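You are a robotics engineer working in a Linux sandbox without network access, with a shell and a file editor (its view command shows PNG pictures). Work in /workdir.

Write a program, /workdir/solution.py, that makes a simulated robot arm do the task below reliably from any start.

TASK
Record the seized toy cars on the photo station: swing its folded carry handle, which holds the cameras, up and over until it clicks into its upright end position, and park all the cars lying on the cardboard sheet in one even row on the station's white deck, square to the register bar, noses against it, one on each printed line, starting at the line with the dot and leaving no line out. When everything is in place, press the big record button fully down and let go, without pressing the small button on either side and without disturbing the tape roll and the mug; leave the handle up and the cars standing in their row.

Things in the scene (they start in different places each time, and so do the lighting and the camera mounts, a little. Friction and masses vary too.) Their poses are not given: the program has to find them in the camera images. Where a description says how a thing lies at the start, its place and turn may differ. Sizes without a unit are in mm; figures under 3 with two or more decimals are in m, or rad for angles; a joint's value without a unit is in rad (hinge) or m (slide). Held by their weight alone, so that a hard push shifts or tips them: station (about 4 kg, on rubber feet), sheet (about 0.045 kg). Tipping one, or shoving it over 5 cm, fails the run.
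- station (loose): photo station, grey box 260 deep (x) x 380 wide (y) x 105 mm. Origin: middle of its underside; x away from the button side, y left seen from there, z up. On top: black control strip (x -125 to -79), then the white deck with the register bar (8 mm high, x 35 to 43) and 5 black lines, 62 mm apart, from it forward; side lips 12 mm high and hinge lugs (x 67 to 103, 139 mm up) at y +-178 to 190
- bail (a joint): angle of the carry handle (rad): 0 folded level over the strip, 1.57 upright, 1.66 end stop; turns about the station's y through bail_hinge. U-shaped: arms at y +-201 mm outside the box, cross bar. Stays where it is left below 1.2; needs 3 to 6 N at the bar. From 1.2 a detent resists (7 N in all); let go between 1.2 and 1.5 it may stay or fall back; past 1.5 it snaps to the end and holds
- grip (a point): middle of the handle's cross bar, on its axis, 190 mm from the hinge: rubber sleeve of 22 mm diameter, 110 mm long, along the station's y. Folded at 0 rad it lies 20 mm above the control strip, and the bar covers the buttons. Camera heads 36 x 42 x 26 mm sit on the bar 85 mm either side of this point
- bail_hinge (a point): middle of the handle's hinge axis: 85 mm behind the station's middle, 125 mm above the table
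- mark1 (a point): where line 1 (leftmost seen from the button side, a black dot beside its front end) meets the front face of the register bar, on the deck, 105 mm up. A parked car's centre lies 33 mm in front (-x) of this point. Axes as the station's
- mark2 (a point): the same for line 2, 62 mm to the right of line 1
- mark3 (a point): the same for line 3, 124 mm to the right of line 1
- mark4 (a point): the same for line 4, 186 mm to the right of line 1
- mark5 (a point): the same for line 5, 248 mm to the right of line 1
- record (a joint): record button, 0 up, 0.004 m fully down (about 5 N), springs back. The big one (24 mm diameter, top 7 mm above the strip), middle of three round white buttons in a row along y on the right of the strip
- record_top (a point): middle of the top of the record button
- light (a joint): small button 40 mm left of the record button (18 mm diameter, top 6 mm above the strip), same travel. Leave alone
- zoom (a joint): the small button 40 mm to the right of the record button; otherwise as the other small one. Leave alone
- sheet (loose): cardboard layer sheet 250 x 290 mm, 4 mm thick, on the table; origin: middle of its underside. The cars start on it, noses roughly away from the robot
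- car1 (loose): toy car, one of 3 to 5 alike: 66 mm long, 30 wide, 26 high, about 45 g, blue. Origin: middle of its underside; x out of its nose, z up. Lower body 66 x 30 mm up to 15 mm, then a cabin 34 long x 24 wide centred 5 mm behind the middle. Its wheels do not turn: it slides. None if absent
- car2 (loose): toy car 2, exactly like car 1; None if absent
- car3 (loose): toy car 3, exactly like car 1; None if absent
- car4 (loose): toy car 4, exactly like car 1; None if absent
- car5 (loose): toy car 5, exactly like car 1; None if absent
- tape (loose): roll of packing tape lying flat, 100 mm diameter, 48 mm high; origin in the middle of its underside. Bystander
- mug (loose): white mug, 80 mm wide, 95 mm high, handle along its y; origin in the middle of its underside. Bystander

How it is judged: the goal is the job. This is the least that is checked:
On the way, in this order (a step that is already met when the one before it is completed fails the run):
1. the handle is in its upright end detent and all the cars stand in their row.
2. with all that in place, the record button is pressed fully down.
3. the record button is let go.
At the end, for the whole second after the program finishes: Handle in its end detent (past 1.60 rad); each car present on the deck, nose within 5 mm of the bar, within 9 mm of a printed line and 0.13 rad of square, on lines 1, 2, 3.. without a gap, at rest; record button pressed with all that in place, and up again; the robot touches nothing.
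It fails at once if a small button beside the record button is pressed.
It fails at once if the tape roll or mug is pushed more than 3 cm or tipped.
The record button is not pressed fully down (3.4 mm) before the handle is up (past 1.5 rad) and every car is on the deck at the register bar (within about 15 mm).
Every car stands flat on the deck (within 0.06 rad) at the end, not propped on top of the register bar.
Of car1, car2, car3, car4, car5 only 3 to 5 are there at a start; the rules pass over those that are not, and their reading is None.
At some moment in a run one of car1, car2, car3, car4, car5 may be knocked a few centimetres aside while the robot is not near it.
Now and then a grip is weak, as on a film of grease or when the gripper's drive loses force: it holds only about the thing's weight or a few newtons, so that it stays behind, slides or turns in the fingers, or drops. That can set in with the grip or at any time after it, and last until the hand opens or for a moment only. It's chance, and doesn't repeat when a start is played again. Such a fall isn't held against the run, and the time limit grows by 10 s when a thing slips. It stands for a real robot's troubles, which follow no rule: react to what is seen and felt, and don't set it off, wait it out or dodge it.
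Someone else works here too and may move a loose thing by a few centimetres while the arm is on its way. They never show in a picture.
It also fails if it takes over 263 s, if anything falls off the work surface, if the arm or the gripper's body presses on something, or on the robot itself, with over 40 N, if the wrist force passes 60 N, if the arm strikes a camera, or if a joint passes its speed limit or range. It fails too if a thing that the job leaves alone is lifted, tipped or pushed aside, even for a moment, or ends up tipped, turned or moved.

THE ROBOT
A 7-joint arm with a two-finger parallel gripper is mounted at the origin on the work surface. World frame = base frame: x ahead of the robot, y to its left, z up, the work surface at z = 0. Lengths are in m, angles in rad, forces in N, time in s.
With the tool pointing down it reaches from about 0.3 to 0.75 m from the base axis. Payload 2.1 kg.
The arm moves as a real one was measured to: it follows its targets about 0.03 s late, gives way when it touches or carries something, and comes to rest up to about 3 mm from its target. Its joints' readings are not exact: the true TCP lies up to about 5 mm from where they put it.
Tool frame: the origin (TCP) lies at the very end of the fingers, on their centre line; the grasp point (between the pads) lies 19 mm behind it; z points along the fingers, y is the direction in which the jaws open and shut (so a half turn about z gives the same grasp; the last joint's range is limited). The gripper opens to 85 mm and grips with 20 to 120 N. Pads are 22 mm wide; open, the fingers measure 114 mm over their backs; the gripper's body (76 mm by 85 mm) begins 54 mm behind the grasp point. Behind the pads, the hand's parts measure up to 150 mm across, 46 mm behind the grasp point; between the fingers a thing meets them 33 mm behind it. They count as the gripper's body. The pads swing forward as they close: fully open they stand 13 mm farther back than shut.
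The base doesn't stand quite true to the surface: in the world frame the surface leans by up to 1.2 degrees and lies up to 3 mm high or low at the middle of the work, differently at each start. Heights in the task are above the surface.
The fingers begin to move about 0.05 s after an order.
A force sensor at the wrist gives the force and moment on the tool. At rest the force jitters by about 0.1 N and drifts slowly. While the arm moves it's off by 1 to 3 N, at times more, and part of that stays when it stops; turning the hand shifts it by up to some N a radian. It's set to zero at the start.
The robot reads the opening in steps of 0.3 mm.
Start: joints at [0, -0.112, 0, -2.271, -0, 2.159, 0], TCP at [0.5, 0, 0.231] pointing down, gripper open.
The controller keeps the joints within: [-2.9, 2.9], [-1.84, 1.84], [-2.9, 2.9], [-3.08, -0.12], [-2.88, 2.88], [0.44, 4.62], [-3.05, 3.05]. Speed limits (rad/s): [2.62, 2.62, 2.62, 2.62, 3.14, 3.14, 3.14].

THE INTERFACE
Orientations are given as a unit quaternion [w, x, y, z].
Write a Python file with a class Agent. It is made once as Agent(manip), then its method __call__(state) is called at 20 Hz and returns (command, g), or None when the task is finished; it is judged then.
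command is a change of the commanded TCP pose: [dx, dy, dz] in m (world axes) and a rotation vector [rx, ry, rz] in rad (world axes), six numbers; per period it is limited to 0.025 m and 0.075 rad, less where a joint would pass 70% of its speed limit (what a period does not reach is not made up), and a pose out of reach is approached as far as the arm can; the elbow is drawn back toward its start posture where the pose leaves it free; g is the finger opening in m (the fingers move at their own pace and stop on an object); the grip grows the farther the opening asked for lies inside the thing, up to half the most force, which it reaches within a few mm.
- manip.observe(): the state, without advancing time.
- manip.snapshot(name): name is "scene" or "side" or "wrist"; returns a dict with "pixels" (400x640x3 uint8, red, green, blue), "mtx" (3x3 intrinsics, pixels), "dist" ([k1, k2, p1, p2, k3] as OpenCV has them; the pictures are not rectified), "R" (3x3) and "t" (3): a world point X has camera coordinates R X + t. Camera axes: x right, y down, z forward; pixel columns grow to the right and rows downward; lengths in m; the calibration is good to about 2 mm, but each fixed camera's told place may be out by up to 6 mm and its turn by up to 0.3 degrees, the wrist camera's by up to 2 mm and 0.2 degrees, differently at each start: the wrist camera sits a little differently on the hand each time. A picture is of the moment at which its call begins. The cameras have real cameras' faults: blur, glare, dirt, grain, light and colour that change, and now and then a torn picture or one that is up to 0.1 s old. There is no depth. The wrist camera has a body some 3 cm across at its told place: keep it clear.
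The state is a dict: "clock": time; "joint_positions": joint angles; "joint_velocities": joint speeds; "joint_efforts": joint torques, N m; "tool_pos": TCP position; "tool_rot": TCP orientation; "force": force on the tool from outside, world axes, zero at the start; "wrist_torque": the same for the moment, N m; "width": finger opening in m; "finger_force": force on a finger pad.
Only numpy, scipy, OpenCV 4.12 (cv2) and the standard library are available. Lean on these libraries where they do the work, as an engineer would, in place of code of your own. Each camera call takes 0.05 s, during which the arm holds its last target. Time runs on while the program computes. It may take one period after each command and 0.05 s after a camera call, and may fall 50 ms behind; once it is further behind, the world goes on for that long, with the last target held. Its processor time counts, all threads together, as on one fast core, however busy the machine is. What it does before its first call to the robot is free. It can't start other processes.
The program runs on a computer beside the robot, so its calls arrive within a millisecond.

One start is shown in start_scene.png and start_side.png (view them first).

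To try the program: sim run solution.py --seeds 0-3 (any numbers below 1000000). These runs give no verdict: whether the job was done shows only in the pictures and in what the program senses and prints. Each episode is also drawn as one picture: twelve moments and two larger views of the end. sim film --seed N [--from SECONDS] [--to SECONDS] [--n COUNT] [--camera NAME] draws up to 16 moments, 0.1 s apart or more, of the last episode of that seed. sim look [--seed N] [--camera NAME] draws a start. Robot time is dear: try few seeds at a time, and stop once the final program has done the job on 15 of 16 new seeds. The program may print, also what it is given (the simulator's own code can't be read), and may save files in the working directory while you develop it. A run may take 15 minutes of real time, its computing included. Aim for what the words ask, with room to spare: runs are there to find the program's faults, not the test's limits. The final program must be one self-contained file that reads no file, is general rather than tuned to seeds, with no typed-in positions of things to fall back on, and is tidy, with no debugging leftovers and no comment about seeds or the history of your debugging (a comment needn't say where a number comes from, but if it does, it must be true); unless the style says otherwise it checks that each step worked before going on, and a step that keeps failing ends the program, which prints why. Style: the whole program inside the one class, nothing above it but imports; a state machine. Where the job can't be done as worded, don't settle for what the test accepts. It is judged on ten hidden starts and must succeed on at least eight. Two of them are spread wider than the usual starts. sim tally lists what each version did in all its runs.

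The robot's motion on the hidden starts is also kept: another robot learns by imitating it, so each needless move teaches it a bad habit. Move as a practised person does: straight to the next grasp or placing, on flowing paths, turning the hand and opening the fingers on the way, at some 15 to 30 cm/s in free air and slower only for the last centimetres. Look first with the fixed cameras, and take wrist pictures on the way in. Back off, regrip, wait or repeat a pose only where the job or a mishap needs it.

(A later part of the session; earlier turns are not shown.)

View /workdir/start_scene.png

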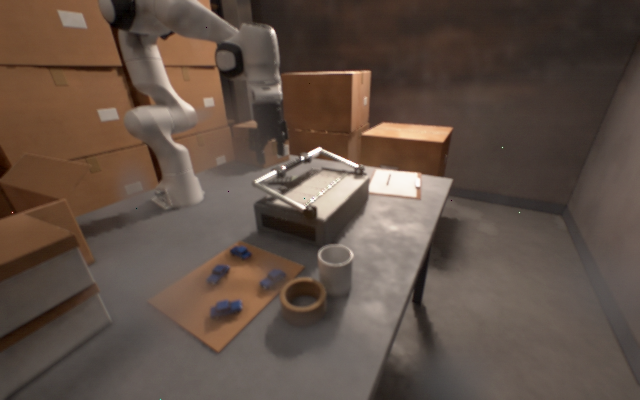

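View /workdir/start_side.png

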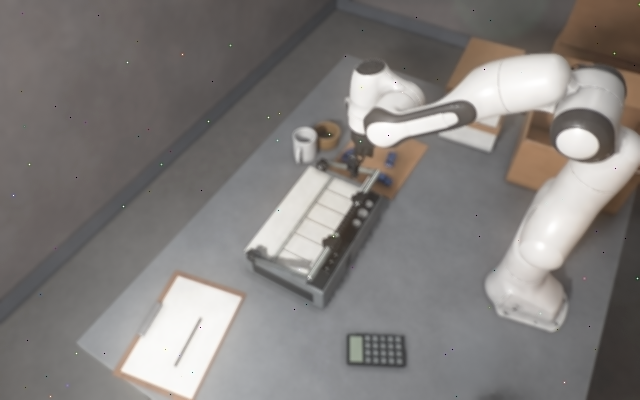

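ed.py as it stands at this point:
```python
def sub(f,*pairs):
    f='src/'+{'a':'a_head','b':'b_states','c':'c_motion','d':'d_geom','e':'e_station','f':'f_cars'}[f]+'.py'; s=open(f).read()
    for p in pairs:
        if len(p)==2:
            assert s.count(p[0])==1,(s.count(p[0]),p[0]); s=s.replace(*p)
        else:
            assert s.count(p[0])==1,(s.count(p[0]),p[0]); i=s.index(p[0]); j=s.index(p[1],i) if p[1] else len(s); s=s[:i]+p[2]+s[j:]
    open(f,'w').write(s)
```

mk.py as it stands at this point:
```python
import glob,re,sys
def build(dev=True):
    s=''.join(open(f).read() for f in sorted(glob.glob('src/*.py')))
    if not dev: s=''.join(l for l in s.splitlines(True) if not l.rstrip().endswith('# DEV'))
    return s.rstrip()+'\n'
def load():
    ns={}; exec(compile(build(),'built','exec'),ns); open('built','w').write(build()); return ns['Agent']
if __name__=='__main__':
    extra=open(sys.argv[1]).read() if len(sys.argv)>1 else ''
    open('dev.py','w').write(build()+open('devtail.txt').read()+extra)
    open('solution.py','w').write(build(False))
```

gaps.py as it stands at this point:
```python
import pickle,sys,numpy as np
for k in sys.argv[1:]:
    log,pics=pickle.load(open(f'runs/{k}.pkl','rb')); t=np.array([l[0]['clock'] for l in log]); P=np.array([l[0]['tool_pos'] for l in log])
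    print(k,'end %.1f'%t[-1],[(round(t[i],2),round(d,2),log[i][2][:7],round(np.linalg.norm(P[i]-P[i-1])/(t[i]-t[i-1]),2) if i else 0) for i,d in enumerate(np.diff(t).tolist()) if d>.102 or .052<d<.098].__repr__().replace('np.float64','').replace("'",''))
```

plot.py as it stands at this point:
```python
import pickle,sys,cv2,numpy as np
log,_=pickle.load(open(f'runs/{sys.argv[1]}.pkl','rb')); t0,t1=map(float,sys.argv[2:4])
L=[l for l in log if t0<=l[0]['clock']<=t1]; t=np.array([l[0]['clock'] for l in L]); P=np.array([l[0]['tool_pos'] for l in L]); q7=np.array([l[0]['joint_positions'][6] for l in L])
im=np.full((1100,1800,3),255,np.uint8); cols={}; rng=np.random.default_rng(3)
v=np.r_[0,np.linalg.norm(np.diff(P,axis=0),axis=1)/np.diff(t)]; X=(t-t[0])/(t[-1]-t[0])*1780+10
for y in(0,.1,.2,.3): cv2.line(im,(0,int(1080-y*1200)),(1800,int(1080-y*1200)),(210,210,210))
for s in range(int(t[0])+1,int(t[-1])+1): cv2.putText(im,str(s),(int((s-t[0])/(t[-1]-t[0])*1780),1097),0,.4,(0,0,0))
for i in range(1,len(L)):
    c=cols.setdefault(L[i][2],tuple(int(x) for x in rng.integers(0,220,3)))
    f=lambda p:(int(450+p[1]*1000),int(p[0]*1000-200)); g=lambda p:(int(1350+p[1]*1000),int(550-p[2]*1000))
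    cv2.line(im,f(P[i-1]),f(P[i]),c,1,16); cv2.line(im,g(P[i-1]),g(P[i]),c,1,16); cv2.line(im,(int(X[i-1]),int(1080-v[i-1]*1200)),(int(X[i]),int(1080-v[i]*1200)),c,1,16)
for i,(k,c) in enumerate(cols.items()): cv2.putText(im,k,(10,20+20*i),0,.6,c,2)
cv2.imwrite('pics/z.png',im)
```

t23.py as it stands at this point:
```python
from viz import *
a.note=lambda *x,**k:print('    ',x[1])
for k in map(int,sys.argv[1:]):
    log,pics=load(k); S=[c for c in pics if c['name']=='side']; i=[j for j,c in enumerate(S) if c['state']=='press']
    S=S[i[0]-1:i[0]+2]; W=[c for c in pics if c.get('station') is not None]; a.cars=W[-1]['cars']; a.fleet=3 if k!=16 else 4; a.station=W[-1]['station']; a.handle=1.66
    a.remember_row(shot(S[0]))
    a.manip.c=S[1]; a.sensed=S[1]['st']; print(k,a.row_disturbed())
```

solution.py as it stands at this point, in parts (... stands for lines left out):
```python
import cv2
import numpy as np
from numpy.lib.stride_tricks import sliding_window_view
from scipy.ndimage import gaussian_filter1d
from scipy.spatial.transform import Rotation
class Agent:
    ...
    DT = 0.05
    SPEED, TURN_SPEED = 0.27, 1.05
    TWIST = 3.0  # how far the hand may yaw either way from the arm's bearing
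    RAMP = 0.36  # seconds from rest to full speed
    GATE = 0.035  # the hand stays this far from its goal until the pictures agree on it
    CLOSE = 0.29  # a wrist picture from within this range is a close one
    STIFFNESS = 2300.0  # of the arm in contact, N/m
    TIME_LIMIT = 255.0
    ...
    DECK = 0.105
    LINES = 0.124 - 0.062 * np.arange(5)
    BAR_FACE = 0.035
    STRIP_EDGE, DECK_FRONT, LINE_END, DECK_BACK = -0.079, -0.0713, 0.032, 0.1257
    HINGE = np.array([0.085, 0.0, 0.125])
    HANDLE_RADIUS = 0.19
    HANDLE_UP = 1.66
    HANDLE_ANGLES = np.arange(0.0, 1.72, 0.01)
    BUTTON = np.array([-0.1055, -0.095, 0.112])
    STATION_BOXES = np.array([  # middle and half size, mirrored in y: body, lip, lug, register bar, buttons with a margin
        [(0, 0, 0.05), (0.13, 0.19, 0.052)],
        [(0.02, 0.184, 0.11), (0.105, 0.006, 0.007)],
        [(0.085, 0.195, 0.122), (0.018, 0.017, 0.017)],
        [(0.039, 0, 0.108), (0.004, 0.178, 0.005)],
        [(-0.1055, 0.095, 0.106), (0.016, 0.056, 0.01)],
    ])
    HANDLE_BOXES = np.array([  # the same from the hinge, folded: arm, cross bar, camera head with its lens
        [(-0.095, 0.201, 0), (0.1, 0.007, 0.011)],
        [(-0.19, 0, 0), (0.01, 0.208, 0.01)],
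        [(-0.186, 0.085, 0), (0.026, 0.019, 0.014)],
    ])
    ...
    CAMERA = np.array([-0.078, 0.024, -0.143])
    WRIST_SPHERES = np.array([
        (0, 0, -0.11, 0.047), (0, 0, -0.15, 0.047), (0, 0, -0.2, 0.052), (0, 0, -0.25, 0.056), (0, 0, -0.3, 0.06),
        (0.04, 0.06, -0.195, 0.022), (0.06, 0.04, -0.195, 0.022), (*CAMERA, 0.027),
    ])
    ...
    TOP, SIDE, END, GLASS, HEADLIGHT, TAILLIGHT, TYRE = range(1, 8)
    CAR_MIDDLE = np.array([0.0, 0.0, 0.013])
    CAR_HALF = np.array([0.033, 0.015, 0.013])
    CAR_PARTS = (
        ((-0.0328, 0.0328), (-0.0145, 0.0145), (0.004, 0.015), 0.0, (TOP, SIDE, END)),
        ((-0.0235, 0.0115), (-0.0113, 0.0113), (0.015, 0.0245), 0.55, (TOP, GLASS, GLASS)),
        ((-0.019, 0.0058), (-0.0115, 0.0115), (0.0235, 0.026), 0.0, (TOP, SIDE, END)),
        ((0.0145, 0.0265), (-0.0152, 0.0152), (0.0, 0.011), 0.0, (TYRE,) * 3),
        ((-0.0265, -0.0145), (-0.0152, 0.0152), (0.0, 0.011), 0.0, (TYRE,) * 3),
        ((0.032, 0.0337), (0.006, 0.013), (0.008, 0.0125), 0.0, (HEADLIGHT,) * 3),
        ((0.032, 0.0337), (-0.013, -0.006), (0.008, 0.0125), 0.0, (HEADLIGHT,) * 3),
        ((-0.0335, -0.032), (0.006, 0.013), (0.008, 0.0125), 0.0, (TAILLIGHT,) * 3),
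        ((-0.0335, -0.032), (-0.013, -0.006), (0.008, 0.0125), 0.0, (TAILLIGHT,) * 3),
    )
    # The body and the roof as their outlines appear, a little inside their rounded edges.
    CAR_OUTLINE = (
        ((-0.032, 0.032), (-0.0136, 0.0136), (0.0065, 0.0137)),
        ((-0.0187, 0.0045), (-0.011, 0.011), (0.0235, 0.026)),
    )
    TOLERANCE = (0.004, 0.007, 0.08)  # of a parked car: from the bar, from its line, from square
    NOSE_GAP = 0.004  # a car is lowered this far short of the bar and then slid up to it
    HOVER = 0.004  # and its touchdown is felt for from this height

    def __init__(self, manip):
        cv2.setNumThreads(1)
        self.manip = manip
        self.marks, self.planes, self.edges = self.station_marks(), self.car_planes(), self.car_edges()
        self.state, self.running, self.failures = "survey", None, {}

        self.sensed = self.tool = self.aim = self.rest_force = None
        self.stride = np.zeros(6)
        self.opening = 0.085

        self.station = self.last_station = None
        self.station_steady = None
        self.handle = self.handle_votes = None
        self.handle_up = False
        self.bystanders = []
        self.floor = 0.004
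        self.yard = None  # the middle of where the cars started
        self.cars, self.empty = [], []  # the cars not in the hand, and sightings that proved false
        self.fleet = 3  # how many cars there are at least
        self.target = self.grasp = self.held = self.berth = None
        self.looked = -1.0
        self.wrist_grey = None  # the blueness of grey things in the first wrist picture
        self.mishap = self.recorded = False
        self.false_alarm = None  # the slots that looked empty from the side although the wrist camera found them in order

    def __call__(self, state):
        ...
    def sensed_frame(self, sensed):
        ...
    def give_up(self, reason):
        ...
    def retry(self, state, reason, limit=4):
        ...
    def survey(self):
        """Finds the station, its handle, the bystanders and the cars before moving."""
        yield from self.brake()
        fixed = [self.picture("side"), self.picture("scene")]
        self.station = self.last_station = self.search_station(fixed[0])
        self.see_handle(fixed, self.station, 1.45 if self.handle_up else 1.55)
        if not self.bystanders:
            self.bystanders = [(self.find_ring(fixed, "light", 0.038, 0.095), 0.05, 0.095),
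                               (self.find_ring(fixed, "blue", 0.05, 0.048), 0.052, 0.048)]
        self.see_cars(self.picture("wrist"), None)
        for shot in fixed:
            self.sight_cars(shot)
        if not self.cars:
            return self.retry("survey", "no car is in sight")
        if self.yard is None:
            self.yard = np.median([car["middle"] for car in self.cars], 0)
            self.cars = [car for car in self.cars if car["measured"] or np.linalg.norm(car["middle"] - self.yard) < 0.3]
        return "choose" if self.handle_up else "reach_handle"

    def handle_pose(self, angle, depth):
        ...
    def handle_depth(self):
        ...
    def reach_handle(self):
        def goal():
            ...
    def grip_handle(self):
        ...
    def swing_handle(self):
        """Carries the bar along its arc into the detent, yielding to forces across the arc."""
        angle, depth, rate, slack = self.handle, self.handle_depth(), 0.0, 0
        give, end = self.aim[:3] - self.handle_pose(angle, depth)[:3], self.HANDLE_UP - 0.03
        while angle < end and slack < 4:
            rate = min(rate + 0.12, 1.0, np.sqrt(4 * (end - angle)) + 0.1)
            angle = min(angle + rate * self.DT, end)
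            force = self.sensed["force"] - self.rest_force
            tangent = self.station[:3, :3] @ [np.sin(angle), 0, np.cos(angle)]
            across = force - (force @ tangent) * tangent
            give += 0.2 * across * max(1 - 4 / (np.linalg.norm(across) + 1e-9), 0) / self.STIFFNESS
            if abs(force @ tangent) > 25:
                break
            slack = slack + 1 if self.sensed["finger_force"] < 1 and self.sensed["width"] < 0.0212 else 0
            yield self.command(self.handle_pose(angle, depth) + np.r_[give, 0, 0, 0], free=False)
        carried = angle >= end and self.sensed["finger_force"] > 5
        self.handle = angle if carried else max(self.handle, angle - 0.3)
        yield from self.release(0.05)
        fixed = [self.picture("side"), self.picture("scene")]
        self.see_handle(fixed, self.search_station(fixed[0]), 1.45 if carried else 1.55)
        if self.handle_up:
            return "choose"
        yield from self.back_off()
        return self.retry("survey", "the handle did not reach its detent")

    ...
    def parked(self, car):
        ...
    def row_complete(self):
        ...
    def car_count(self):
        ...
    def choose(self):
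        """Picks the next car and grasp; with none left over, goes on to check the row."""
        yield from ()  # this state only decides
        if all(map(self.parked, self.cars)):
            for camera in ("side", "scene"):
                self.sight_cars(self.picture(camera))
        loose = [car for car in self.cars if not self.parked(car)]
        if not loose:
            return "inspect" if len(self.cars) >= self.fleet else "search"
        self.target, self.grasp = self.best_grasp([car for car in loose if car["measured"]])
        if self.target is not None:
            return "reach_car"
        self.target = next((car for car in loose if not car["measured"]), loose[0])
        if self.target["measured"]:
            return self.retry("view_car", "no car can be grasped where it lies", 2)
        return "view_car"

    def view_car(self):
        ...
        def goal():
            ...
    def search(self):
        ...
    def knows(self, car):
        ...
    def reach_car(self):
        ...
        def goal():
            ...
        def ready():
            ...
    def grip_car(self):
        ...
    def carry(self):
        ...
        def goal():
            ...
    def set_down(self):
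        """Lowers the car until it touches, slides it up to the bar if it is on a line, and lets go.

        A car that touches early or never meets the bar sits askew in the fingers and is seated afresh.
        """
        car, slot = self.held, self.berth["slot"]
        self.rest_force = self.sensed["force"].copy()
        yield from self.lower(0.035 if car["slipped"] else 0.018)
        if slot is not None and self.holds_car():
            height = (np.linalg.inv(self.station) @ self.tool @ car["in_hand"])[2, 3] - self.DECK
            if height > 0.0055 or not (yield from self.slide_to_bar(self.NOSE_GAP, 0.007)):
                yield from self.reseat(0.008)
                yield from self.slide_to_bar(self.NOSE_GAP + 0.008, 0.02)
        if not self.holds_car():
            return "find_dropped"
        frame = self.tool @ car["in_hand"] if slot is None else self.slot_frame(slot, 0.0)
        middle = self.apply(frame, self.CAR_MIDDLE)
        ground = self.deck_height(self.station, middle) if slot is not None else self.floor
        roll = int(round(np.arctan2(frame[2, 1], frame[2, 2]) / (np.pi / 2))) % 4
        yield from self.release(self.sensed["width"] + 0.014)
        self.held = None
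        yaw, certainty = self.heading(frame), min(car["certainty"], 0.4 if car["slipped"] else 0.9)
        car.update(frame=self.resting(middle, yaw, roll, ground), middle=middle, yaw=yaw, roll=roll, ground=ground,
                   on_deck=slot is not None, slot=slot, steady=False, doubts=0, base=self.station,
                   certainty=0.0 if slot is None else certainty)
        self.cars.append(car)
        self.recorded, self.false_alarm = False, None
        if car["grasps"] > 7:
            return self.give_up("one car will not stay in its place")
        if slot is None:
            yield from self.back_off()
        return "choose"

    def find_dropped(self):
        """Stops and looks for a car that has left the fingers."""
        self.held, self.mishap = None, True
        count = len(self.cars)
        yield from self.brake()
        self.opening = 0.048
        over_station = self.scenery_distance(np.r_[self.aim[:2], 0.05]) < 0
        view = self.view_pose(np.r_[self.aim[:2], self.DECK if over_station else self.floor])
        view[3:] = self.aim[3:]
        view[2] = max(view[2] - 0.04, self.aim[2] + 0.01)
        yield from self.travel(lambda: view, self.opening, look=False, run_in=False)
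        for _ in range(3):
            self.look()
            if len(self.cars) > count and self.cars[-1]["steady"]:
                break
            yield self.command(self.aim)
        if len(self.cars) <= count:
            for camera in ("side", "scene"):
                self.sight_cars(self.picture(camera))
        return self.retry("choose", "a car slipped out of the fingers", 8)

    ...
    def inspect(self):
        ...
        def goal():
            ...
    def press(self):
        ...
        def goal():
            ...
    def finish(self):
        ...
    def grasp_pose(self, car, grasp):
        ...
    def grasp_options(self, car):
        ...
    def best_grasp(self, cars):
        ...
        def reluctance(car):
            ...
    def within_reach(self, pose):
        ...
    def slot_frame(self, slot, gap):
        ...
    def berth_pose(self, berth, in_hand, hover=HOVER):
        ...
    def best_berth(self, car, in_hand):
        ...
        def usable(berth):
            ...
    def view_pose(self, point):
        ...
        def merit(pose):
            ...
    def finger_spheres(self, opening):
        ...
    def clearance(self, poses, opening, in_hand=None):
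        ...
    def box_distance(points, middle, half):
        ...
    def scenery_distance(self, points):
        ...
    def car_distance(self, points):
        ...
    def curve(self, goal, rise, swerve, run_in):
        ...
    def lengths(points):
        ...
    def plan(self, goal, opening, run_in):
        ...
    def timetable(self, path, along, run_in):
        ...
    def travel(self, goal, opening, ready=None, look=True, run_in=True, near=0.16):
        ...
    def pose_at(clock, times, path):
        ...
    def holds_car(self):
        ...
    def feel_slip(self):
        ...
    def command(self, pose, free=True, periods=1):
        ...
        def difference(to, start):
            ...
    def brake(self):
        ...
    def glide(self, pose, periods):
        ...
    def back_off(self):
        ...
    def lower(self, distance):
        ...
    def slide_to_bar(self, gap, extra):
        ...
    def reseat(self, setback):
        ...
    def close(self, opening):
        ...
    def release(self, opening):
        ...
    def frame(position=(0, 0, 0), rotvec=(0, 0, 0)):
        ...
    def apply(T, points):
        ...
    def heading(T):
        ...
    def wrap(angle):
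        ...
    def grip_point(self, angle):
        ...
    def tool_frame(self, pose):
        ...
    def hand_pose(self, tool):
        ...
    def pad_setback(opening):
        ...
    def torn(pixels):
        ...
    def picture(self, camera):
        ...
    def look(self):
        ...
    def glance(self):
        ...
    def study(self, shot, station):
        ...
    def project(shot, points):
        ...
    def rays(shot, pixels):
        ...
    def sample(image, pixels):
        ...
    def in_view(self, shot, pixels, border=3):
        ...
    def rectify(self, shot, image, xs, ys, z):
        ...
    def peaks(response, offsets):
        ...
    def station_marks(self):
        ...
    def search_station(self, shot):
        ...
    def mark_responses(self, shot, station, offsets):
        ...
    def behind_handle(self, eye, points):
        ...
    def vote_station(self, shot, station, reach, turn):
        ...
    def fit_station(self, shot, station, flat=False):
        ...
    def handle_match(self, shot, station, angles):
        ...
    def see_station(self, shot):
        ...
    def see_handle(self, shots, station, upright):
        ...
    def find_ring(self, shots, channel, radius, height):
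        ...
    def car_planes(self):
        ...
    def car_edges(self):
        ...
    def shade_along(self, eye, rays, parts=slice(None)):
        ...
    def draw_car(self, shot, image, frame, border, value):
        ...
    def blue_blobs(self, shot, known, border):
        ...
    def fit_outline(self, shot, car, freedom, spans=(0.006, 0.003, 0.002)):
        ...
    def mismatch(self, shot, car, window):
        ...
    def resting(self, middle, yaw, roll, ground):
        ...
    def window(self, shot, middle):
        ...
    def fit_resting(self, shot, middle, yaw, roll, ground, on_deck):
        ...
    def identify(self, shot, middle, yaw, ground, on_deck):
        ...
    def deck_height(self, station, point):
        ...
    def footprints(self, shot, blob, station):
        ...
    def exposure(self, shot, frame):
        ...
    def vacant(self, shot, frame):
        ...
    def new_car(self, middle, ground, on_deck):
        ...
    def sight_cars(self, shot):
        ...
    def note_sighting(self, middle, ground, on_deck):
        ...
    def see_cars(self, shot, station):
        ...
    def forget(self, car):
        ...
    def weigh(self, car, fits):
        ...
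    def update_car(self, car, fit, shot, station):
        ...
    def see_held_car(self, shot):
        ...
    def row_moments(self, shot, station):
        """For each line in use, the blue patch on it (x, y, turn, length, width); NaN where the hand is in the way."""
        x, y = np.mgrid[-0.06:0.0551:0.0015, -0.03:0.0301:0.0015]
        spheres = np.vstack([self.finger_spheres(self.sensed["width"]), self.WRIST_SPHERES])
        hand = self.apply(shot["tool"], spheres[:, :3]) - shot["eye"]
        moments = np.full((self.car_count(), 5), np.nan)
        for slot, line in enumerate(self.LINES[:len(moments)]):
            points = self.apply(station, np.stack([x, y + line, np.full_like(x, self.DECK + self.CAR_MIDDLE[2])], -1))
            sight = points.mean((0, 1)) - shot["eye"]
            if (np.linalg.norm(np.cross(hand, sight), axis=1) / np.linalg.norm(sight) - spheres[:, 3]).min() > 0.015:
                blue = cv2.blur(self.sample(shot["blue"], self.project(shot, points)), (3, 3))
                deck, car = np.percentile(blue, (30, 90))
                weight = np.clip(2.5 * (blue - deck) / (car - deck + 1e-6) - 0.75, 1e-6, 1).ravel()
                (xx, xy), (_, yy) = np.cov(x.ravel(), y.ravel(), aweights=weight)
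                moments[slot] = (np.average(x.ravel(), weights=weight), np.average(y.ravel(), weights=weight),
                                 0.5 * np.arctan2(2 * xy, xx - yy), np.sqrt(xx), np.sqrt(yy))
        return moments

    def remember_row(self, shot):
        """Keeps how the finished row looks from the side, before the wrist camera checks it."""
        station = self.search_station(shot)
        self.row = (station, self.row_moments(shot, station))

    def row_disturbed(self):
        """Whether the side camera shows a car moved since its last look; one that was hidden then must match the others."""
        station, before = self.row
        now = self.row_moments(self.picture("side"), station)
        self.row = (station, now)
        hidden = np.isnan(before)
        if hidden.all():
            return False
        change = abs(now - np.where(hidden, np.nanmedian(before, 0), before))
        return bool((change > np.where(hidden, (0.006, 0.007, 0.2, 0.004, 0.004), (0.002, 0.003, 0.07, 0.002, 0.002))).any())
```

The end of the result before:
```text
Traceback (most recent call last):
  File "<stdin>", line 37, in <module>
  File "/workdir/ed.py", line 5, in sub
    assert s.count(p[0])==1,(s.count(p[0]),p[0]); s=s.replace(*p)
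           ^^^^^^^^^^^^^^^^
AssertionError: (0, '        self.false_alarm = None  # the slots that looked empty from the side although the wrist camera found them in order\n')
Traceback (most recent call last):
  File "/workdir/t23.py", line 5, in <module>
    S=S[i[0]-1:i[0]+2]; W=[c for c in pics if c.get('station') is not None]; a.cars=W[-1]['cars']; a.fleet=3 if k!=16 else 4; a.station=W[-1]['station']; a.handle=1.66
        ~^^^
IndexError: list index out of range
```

```bash
cd /workdir && python3 - <<'E'
from ed import sub
sub('b',('''        self.false_alarm = None  # the slots that looked empty from the side although the wrist camera found them in order
''','''        self.row = None  # the station's frame and the cars' patches as the side camera last saw them
'''),("        self.recorded, self.false_alarm = False, None\n","        self.recorded = False\n"),
('''            for camera in ("side", "scene"):
                self.sight_cars(self.picture(camera))
        loose =''','''            fixed = [self.picture("side"), self.picture("scene")]
            for shot in fixed:
                self.sight_cars(shot)
            self.remember_row(fixed[0])
        loose ='''))
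E
python3 mk.py; python3 t23.py 6 7 8 9 10 11 12 13 14 15 16 17 20
```

```text
     [[0.1, 0.1, 1.2, 0.0, 0.0], [0.3, 0.1, 0.1, 0.1, 0.1], [0.3, 0.3, 0.9, 0.1, 0.1], [0.5, 0.2, 2.3, 0.0, 0.1], [nan, nan, nan, nan, nan]]
6 False
     [[0.0, 0.1, 0.3, 0.1, 0.0], [0.1, 0.3, 0.4, 0.1, 0.3], [0.0, 0.4, 0.1, 0.2, 0.3], [0.3, 1.0, 1.7, 0.2, 0.5], [nan, nan, nan, nan, nan]]
7 False
     [[0.1, 0.3, 0.1, 0.0, 0.1], [0.2, 0.5, 0.0, 0.1, 0.1], [1.3, 1.7, 3.4, 0.3, 0.2]]
8 False
     [[1.1, 0.6, 3.5, 0.7, 0.1], [0.3, 0.4, 1.8, 0.4, 0.1], [0.3, 0.2, 2.4, 0.2, 0.1], [0.3, 1.2, 0.1, 0.4, 0.4]]
9 False
     [[0.0, 0.2, 1.0, 0.1, 0.1], [0.3, 0.1, 1.9, 0.0, 0.0], [0.5, 0.2, 2.0, 0.1, 0.1], [2.5, 0.1, 2.3, 0.4, 0.4]]
10 False
     [[0.2, 0.4, 1.8, 0.1, 0.1], [0.1, 0.3, 0.5, 0.1, 0.1], [1.0, 1.7, 2.8, 0.0, 0.1]]
11 False
     [[0.1, 0.1, 0.6, 0.3, 0.5], [0.1, 0.1, 1.3, 0.1, 0.4], [0.1, 0.2, 0.8, 0.0, 0.3], [1.3, 1.0, 2.2, 0.1, 0.2]]
12 False
     [[0.1, 0.6, 1.9, 0.4, 0.3], [0.4, 0.6, 4.6, 0.4, 0.2], [0.5, 0.1, 0.1, 0.3, 0.1], [0.3, 3.6, 4.6, 0.5, 0.3]]
13 False
     [[0.2, 0.0, 0.1, 0.0, 0.3], [0.6, 0.2, 0.5, 0.2, 0.3], [0.4, 0.1, 3.3, 0.5, 0.2], [1.1, 0.1, 2.0, 0.3, 0.3], [5.3, 2.6, 3.0, 0.0, 0.6]]
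14 False
     [[0.1, 0.0, 1.3, 0.2, 0.1], [0.1, 1.4, 1.4, 0.2, 0.4], [0.1, 1.5, 5.4, 0.0, 0.5]]
15 False
     [[0.2, 0.0, 0.8, 0.1, 0.1], [0.2, 0.2, 0.4, 0.0, 0.1], [0.2, 0.1, 0.6, 0.1, 0.2], [0.4, 0.0, 0.3, 0.2, 0.1]]
16 False
     [[0.1, 0.0, 0.2, 0.2, 0.2], [0.6, 0.7, 3.6, 0.4, 0.5], [1.2, 1.1, 3.1, 0.3, 0.8]]
17 False
     [[0.2, 0.0, 0.1, 0.2, 0.1], [0.2, 0.2, 0.4, 0.1, 0.0], [0.0, 0.1, 0.4, 0.0, 0.1], [0.5, 0.4, 2.0, 0.2, 0.2], [2.8, 2.1, 0.7, 0.2, 0.5]]
20 False
```

```bash
cd /workdir && python3 - <<'E'
from ed import sub
sub('f',("For each line in use, the","For each line, the"),
('''        moments = np.full((self.car_count(), 5), np.nan)
        for slot, line in enumerate(self.LINES[:len(moments)]):''','''        moments = np.full((len(self.LINES), 5), np.nan)
        for slot, line in enumerate(self.LINES):'''),
("    def row_disturbed",None,'''    def row_disturbed(self):
        """Whether the side camera shows a car moved since its last look; one hidden then must match its neighbour."""
        station, before = self.row
        now = self.row_moments(self.picture("side"), station)
        self.row = (station, now)
        shown = np.flatnonzero(~np.isnan(before[:self.car_count(), 0]))
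        for slot in range(self.car_count() if len(shown) else 0):
            nearest = shown[abs(shown - slot).argmin()]
            limits = (0.002, 0.003, 0.07, 0.002, 0.002) if nearest == slot else (0.0045, 0.006, 0.13, 0.003, 0.003)
            self.note('row', slot, ((now[slot] - before[nearest]) * [1e3, 1e3, 100, 1e3, 1e3]).round(1).tolist())  # DEV
            if (abs(now[slot] - before[nearest]) > limits).any():
                return True
        return False
'''))
sub('a',("(0.004, 0.007, 0.08)","(0.004, 0.006, 0.08)"))
E
python3 mk.py; sed -i "s/print('    ',x\[1\])/x[1]==a.car_count()-1 and print('   ',x[2],end=' ')/" t23.py; python3 t23.py 6 7 8 9 10 11 12 13 14 15 16 17 20; sim run dev.py --seeds 106-107 | grep -v drawn; for k in 21 22; do sed -n '/-> inspect/,$p' runs/$k.txt | grep -v -E 'slide|in hand|press \[|look' | cut -c1-120; done; python3 gaps.py 21 22
```

```text
    [nan, nan, nan, nan, nan] 6 False
    [nan, nan, nan, nan, nan] 7 False
    [1.0, 1.4, -1.9, -0.2, 0.1] 8 False
    [0.3, 1.1, -0.1, 0.4, 0.3] 9 False
    [2.5, 0.1, -4.3, -0.3, 0.2] 10 False
    [0.9, 1.1, -3.7, 0.2, 0.1] 11 False
    [1.3, 1.0, -4.2, -0.1, -0.1] 12 False
    [0.7, 5.1, -4.2, -0.2, -0.2] 13 False
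    [3.2, 0.9, -7.0, 0.1, 0.3] 14 False
    [-0.1, 1.5, -5.4, -0.0, 0.5] 15 False
    [0.4, -0.0, -0.3, -0.2, 0.1] 16 False
    [1.6, 1.8, -6.3, 0.3, -1.1] 17 False
    [1.6, 2.4, 1.0, 0.4, 0.5] 20 False
seed 106: ran (45.55 s, 0.2 s of it while the program computed)
  peaks (forces smoothed over 0.04 s; joint_speed as a share of its limit): {'wrist_N': 17.96, 'joint_speed': 0.53}; upsets: ['car2 knocked at 42.2 s']
  printed:
    Done at 44.2 s: handle up, 4 cars in their row, record pressed.
    run 21
seed 107: ran (59.43 s, 0.23 s of it while the program computed)
  peaks (forces smoothed over 0.04 s; joint_speed as a share of its limit): {'wrist_N': 17.05, 'joint_speed': 0.6}; upsets: ['car2 knocked at 48.2 s']
  printed:
    49.0 s: the row is not in order; trying again.
    Done at 58.0 s: handle up, 5 cars in their row, record pressed.
    run 22
2 run
1 40.50 -> inspect
1 40.50 plan (0 0) slack 12.935 len 0.176 rooms [ 3.5 52.5] goal [ 0.554  0.124  0.243 -0.003  0.001 -0.016]
2 41.30 deck 1 -1.089 0.669 0.025 range 0.301 share 0.786
2 41.30 deck 2 -2.276 1.003 -0.068 range 0.276 share 0.919
2 41.30 deck 3 -1.405 -0.070 0.002 range 0.264 share 0.974
2 41.50 deck 0 -0.998 1.335 0.039 range 0.363 share 1.000
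2 41.50 deck 1 -1.348 0.975 0.028 range 0.331 share 0.963
2 41.50 deck 2 -2.385 1.178 -0.075 range 0.309 share 1.000
2 41.50 deck 3 -1.362 -0.082 -0.003 range 0.298 share 1.000
1 41.50 -> press
1 41.50 plan (0 0) slack 6.278 len 0.220 rooms [59.5 -2.5] goal [ 0.457  0.074  0.118  0.003 -0.001 -0.011]
2 41.95 deck 0 0.639 2.047 0.066 range 0.387 share 0.955
1 42.90 row 0 (0.200 0.600 0.400 -0.300 -0.100)
1 42.90 row 1 (0.100 0.100 -0.800 -0.200 -0.100)
1 42.90 row 2 (0.500 0.100 -1.100 -0.300 -0.100)
1 42.90 row 3 (2.100 -0.200 8.200 -0.900 -0.200)
1 44.20 row 0 (-0.000 0.000 0.100 0.200 0.100)
1 44.20 row 1 (-0.000 -0.000 -0.100 0.100 0.100)
1 44.20 row 2 (-0.100 0.000 -0.000 0.200 0.200)
1 44.20 row 3 (0.200 0.100 0.000 0.100 0.100)
1 44.20 -> finish
1 44.20 -> None
1 47.70 -> inspect
1 47.70 plan (0 0) slack 13.665 len 0.261 rooms [ 3.5 61.3] goal [ 0.509  0.202  0.278 -0.     0.     0.056]
2 48.35 deck 2 -0.922 0.206 -0.002 range 0.268 share 0.929
2 48.35 deck 4 0.497 1.455 0.011 range 0.225 share 0.929
2 48.35 deck 3 -0.287 0.737 -0.012 range 0.240 share 0.727
2 48.80 deck 0 -0.925 -0.060 0.018 range 0.435 share 0.964
2 48.80 deck 1 -0.705 12.998 0.082 range 0.407 share 1.000
2 48.80 deck 2 -0.983 0.044 -0.009 range 0.371 share 0.963
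2 48.80 deck 3 -0.552 1.096 0.002 range 0.351 share 1.000
2 48.80 deck 4 -0.141 0.963 -0.003 range 0.341 share 1.000
2 49.00 deck 0 -1.345 0.202 0.020 range 0.437 share 1.000
2 49.00 deck 1 -1.222 14.613 0.015 range 0.411 share 0.963
2 49.00 deck 2 -1.123 0.416 -0.011 range 0.377 share 0.919
2 49.00 deck 3 -0.896 0.884 -0.005 range 0.359 share 0.977
2 49.00 deck 4 -0.676 0.629 -0.001 range 0.352 share 1.000
1 49.00 -> choose
1 49.00 -> reach_car
1 49.00 plan (0 0) slack 3.034 len 0.304 rooms [74.2 10.4] goal [ 0.506  0.354  0.12   0.     0.    -1.5  ]
2 49.50 deck 1 -1.602 15.076 -0.008 range 0.326 share 0.838
2 49.50 deck 0 -1.932 -0.003 -0.001 range 0.344 share 0.889
2 49.50 deck 2 -1.416 0.250 -0.002 range 0.310 share 1.000
2 49.50 deck 3 -0.874 0.034 -0.001 range 0.311 share 1.000
2 49.50 deck 4 -0.077 -0.187 0.006 range 0.324 share 1.000
2 50.10 deck 1 -0.977 14.617 -0.011 range 0.299 share 1.000
2 50.10 deck 0 -0.535 0.334 -0.011 range 0.298 share 1.000
2 50.10 deck 2 -1.472 -0.502 -0.008 range 0.315 share 1.000
2 50.30 deck 1 -1.013 13.982 -0.002 range 0.287 share 0.955
2 50.30 deck 0 -0.635 0.288 -0.014 range 0.281 share 1.000
2 50.50 deck 1 -1.286 14.257 -0.010 range 0.262 share 1.000
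2 50.50 deck 0 -0.995 0.174 -0.011 range 0.253 share 1.000
1 51.30 -> grip_car
1 51.55 grip 32.155 64.475 [-3.387  0.805  0.028] q7 2.155 err [-1.614  0.766  1.608 -1.976  3.725  2.728] ground 104.43
1 51.55 -> carry
1 51.55 plan (0 0) slack 2.828 len 0.081 rooms [-0.3  4.4] goal [ 0.504  0.34   0.126 -0.004  0.005 -1.512]
2 52.30 deck 0 -1.399 0.337 -0.001 range 0.189 share 1.000
1 53.00 -> set_down
1 53.35 touch True [-0.6 -0.4  5.1] car z [ -0.8  61.5 103.9]
1 53.70 -> choose
1 53.70 -> inspect
1 53.70 plan (0 0) slack 22.588 len 0.301 rooms [-9.8 61.3] goal [ 0.51   0.202  0.278 -0.001  0.001  0.057]
2 54.35 deck 0 -1.753 1.449 0.016 range 0.217 share 0.957
2 54.35 deck 1 -1.134 0.077 0.009 range 0.230 share 0.973
2 54.70 deck 0 -1.727 1.502 0.014 range 0.272 share 1.000
2 54.70 deck 2 -0.836 0.581 0.010 range 0.297 share 1.000
2 54.70 deck 1 -0.941 0.343 0.012 range 0.278 share 0.977
2 55.40 deck 2 -0.880 1.008 0.002 range 0.326 share 1.000
2 55.40 deck 3 -1.097 0.813 0.000 range 0.331 share 1.000
2 55.40 deck 4 -1.394 0.961 -0.002 range 0.348 share 1.000
2 55.40 deck 1 -0.826 0.941 0.008 range 0.332 share 0.955
2 55.40 deck 0 -0.911 0.413 0.011 range 0.349 share 0.694
1 55.40 -> press
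1 55.40 plan (0 0) slack 4.375 len 0.263 rooms [71.7 -2.5] goal [ 0.415  0.176  0.114  0.002 -0.003  0.061]
2 55.80 deck 0 1.579 0.509 0.020 range 0.387 share 0.929
2 55.80 deck 2 1.283 0.984 0.004 range 0.336 share 1.000
2 55.80 deck 4 1.371 0.816 0.006 range 0.328 share 1.000
2 55.80 deck 1 1.576 0.375 0.009 range 0.357 share 0.926
2 56.00 deck 0 3.063 0.514 0.030 range 0.407 share 0.952
2 56.00 deck 1 3.040 0.330 0.013 range 0.375 share 0.952
1 56.90 row 0 (-0.200 0.400 1.200 -0.100 -0.200)
1 56.90 row 1 (1.200 -0.100 -1.800 -0.100 0.100)
1 56.90 row 2 (1.600 0.200 -0.300 -0.200 0.400)
1 56.90 row 3 (2.500 0.200 0.300 -0.300 0.700)
1 56.90 row 4 (3.600 0.200 2.700 -0.600 0.700)
1 58.00 row 0 (-0.000 -0.000 -0.100 0.100 0.100)
1 58.00 row 1 (-0.000 0.000 -0.100 0.100 0.100)
1 58.00 row 2 (-0.000 0.000 -0.200 0.100 0.100)
1 58.00 row 3 (0.000 0.000 0.100 0.100 0.100)
1 58.00 row 4 (0.200 0.000 -0.300 -0.000 0.000)
1 58.00 -> finish
1 58.00 -> None
21 end 44.2 [((0.0), 0.4, survey, 0), ((5.15), 0.15, swing_h, (0.02)), ((18.6), 0.15, carry, (0.29)), ((34.0), 0.15, reach_c, (0.2)), ((38.8), 0.15, carry, (0.18)), ((40.5), 0.15, set_dow, (0.02))]
22 end 58.0 [((0.0), 0.35, survey, 0), ((5.15), 0.15, swing_h, (0.01)), ((11.85), 0.15, carry, (0.29)), ((28.75), 0.15, carry, (0.29)), ((47.7), 0.15, set_dow, (0.02)), ((53.7), 0.15, set_dow, (0.04))]
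```

```bash
cd /workdir && awk '$2>24.5 && $2<40' runs/21.txt | grep -v -E 'in hand' | cut -c1-190 | grep -v 'look (' ; python3 plot.py 21 23 45
```

View /workdir/pics/z.png

```text
2 24.65 look None ((T [ 586.8 -301.8   17.5] 2.676 0 0.907 1.412 S None) ( [ 511.  -427.3   10.7] 2.788 0 1.000 1.145 - None)) 4
1 25.25 -> grip_car
1 25.50 grip 28.615 56.799 [ 0.113 -3.341  0.527] q7 2.873 err [ 1.402 -0.139  1.793 -0.803  0.886  0.781] ground 4.548
1 25.50 -> carry
1 25.50 plan (0 0.040) slack 10.227 len 0.650 rooms [5.2 4.4] goal [ 0.558  0.167  0.116  0.005 -0.099 -0.018]
2 26.05 look None (( [ 511.8 -425.8   10.3] 2.759 0 0.952 1.145 S None)) 3
2 28.10 look None () 3
2 29.05 deck 1 -0.760 1.537 0.029 range 0.270 share 0.905
2 29.25 deck 0 -1.152 0.272 0.044 range 0.286 share 0.818
2 29.25 deck 1 -1.192 0.732 0.047 range 0.254 share 0.857
2 29.45 deck 0 0.522 2.881 0.082 range 0.257 share 1.000
1 29.95 -> set_down
1 30.15 touch True [-0.6  0.5  4.1] car z [ -1.7  -0.4 107.2]
2 30.20 slide [-3.5 -0.   6.7] [ -1.2  -0.4 107.2]
2 30.25 slide [-4.6  0.2  4.7] [ -1.1  -0.3 107.3]
2 30.30 slide [-4.6  0.3  3.1] [ -1.   -0.3 107.5]
2 30.35 slide [-5.8  0.1  3.2] [ -0.9  -0.3 107.6]
1 30.50 -> choose
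1 30.50 -> reach_car
1 30.50 plan (0 0) slack 2.000 len 0.760 rooms [3.6 5.2] goal [ 0.513 -0.426  0.001  0.037  0.093 -3.524]
2 31.10 deck 0 -0.663 2.998 0.073 range 0.277 share 0.870
2 31.10 deck 1 -0.786 2.377 0.066 range 0.245 share 0.929
2 31.10 deck 2 -1.190 1.755 -0.051 range 0.227 share 0.953
2 33.45 look None () 4
2 34.15 look None ((T [ 514.3 -426.7   12.4] 2.746 0 1.000 1.940 S None)) 4
2 34.35 look None ((T [ 514.  -426.8   13.3] 2.749 0 0.977 1.940 S None)) 4
2 34.55 look None ((T [ 514.1 -426.3   14.7] 2.759 0 0.909 1.940 S None)) 4
1 35.15 -> grip_car
1 35.40 grip 28.025 62.028 [ 0.028 -3.213  0.905] q7 2.765 err [ 1.582 -0.335  1.319 -0.651  0.489  2.119] ground 1.706
1 35.40 -> carry
1 35.40 plan (0 0) slack 2.000 len 0.702 rooms [5.3 4.4] goal [ 0.557  0.105  0.116  0.003 -0.1   -0.019]
2 35.95 look None () 3
2 38.20 look None () 3
2 39.35 deck 1 -0.284 2.950 0.038 range 0.275 share 0.821
1 39.95 -> set_down
```

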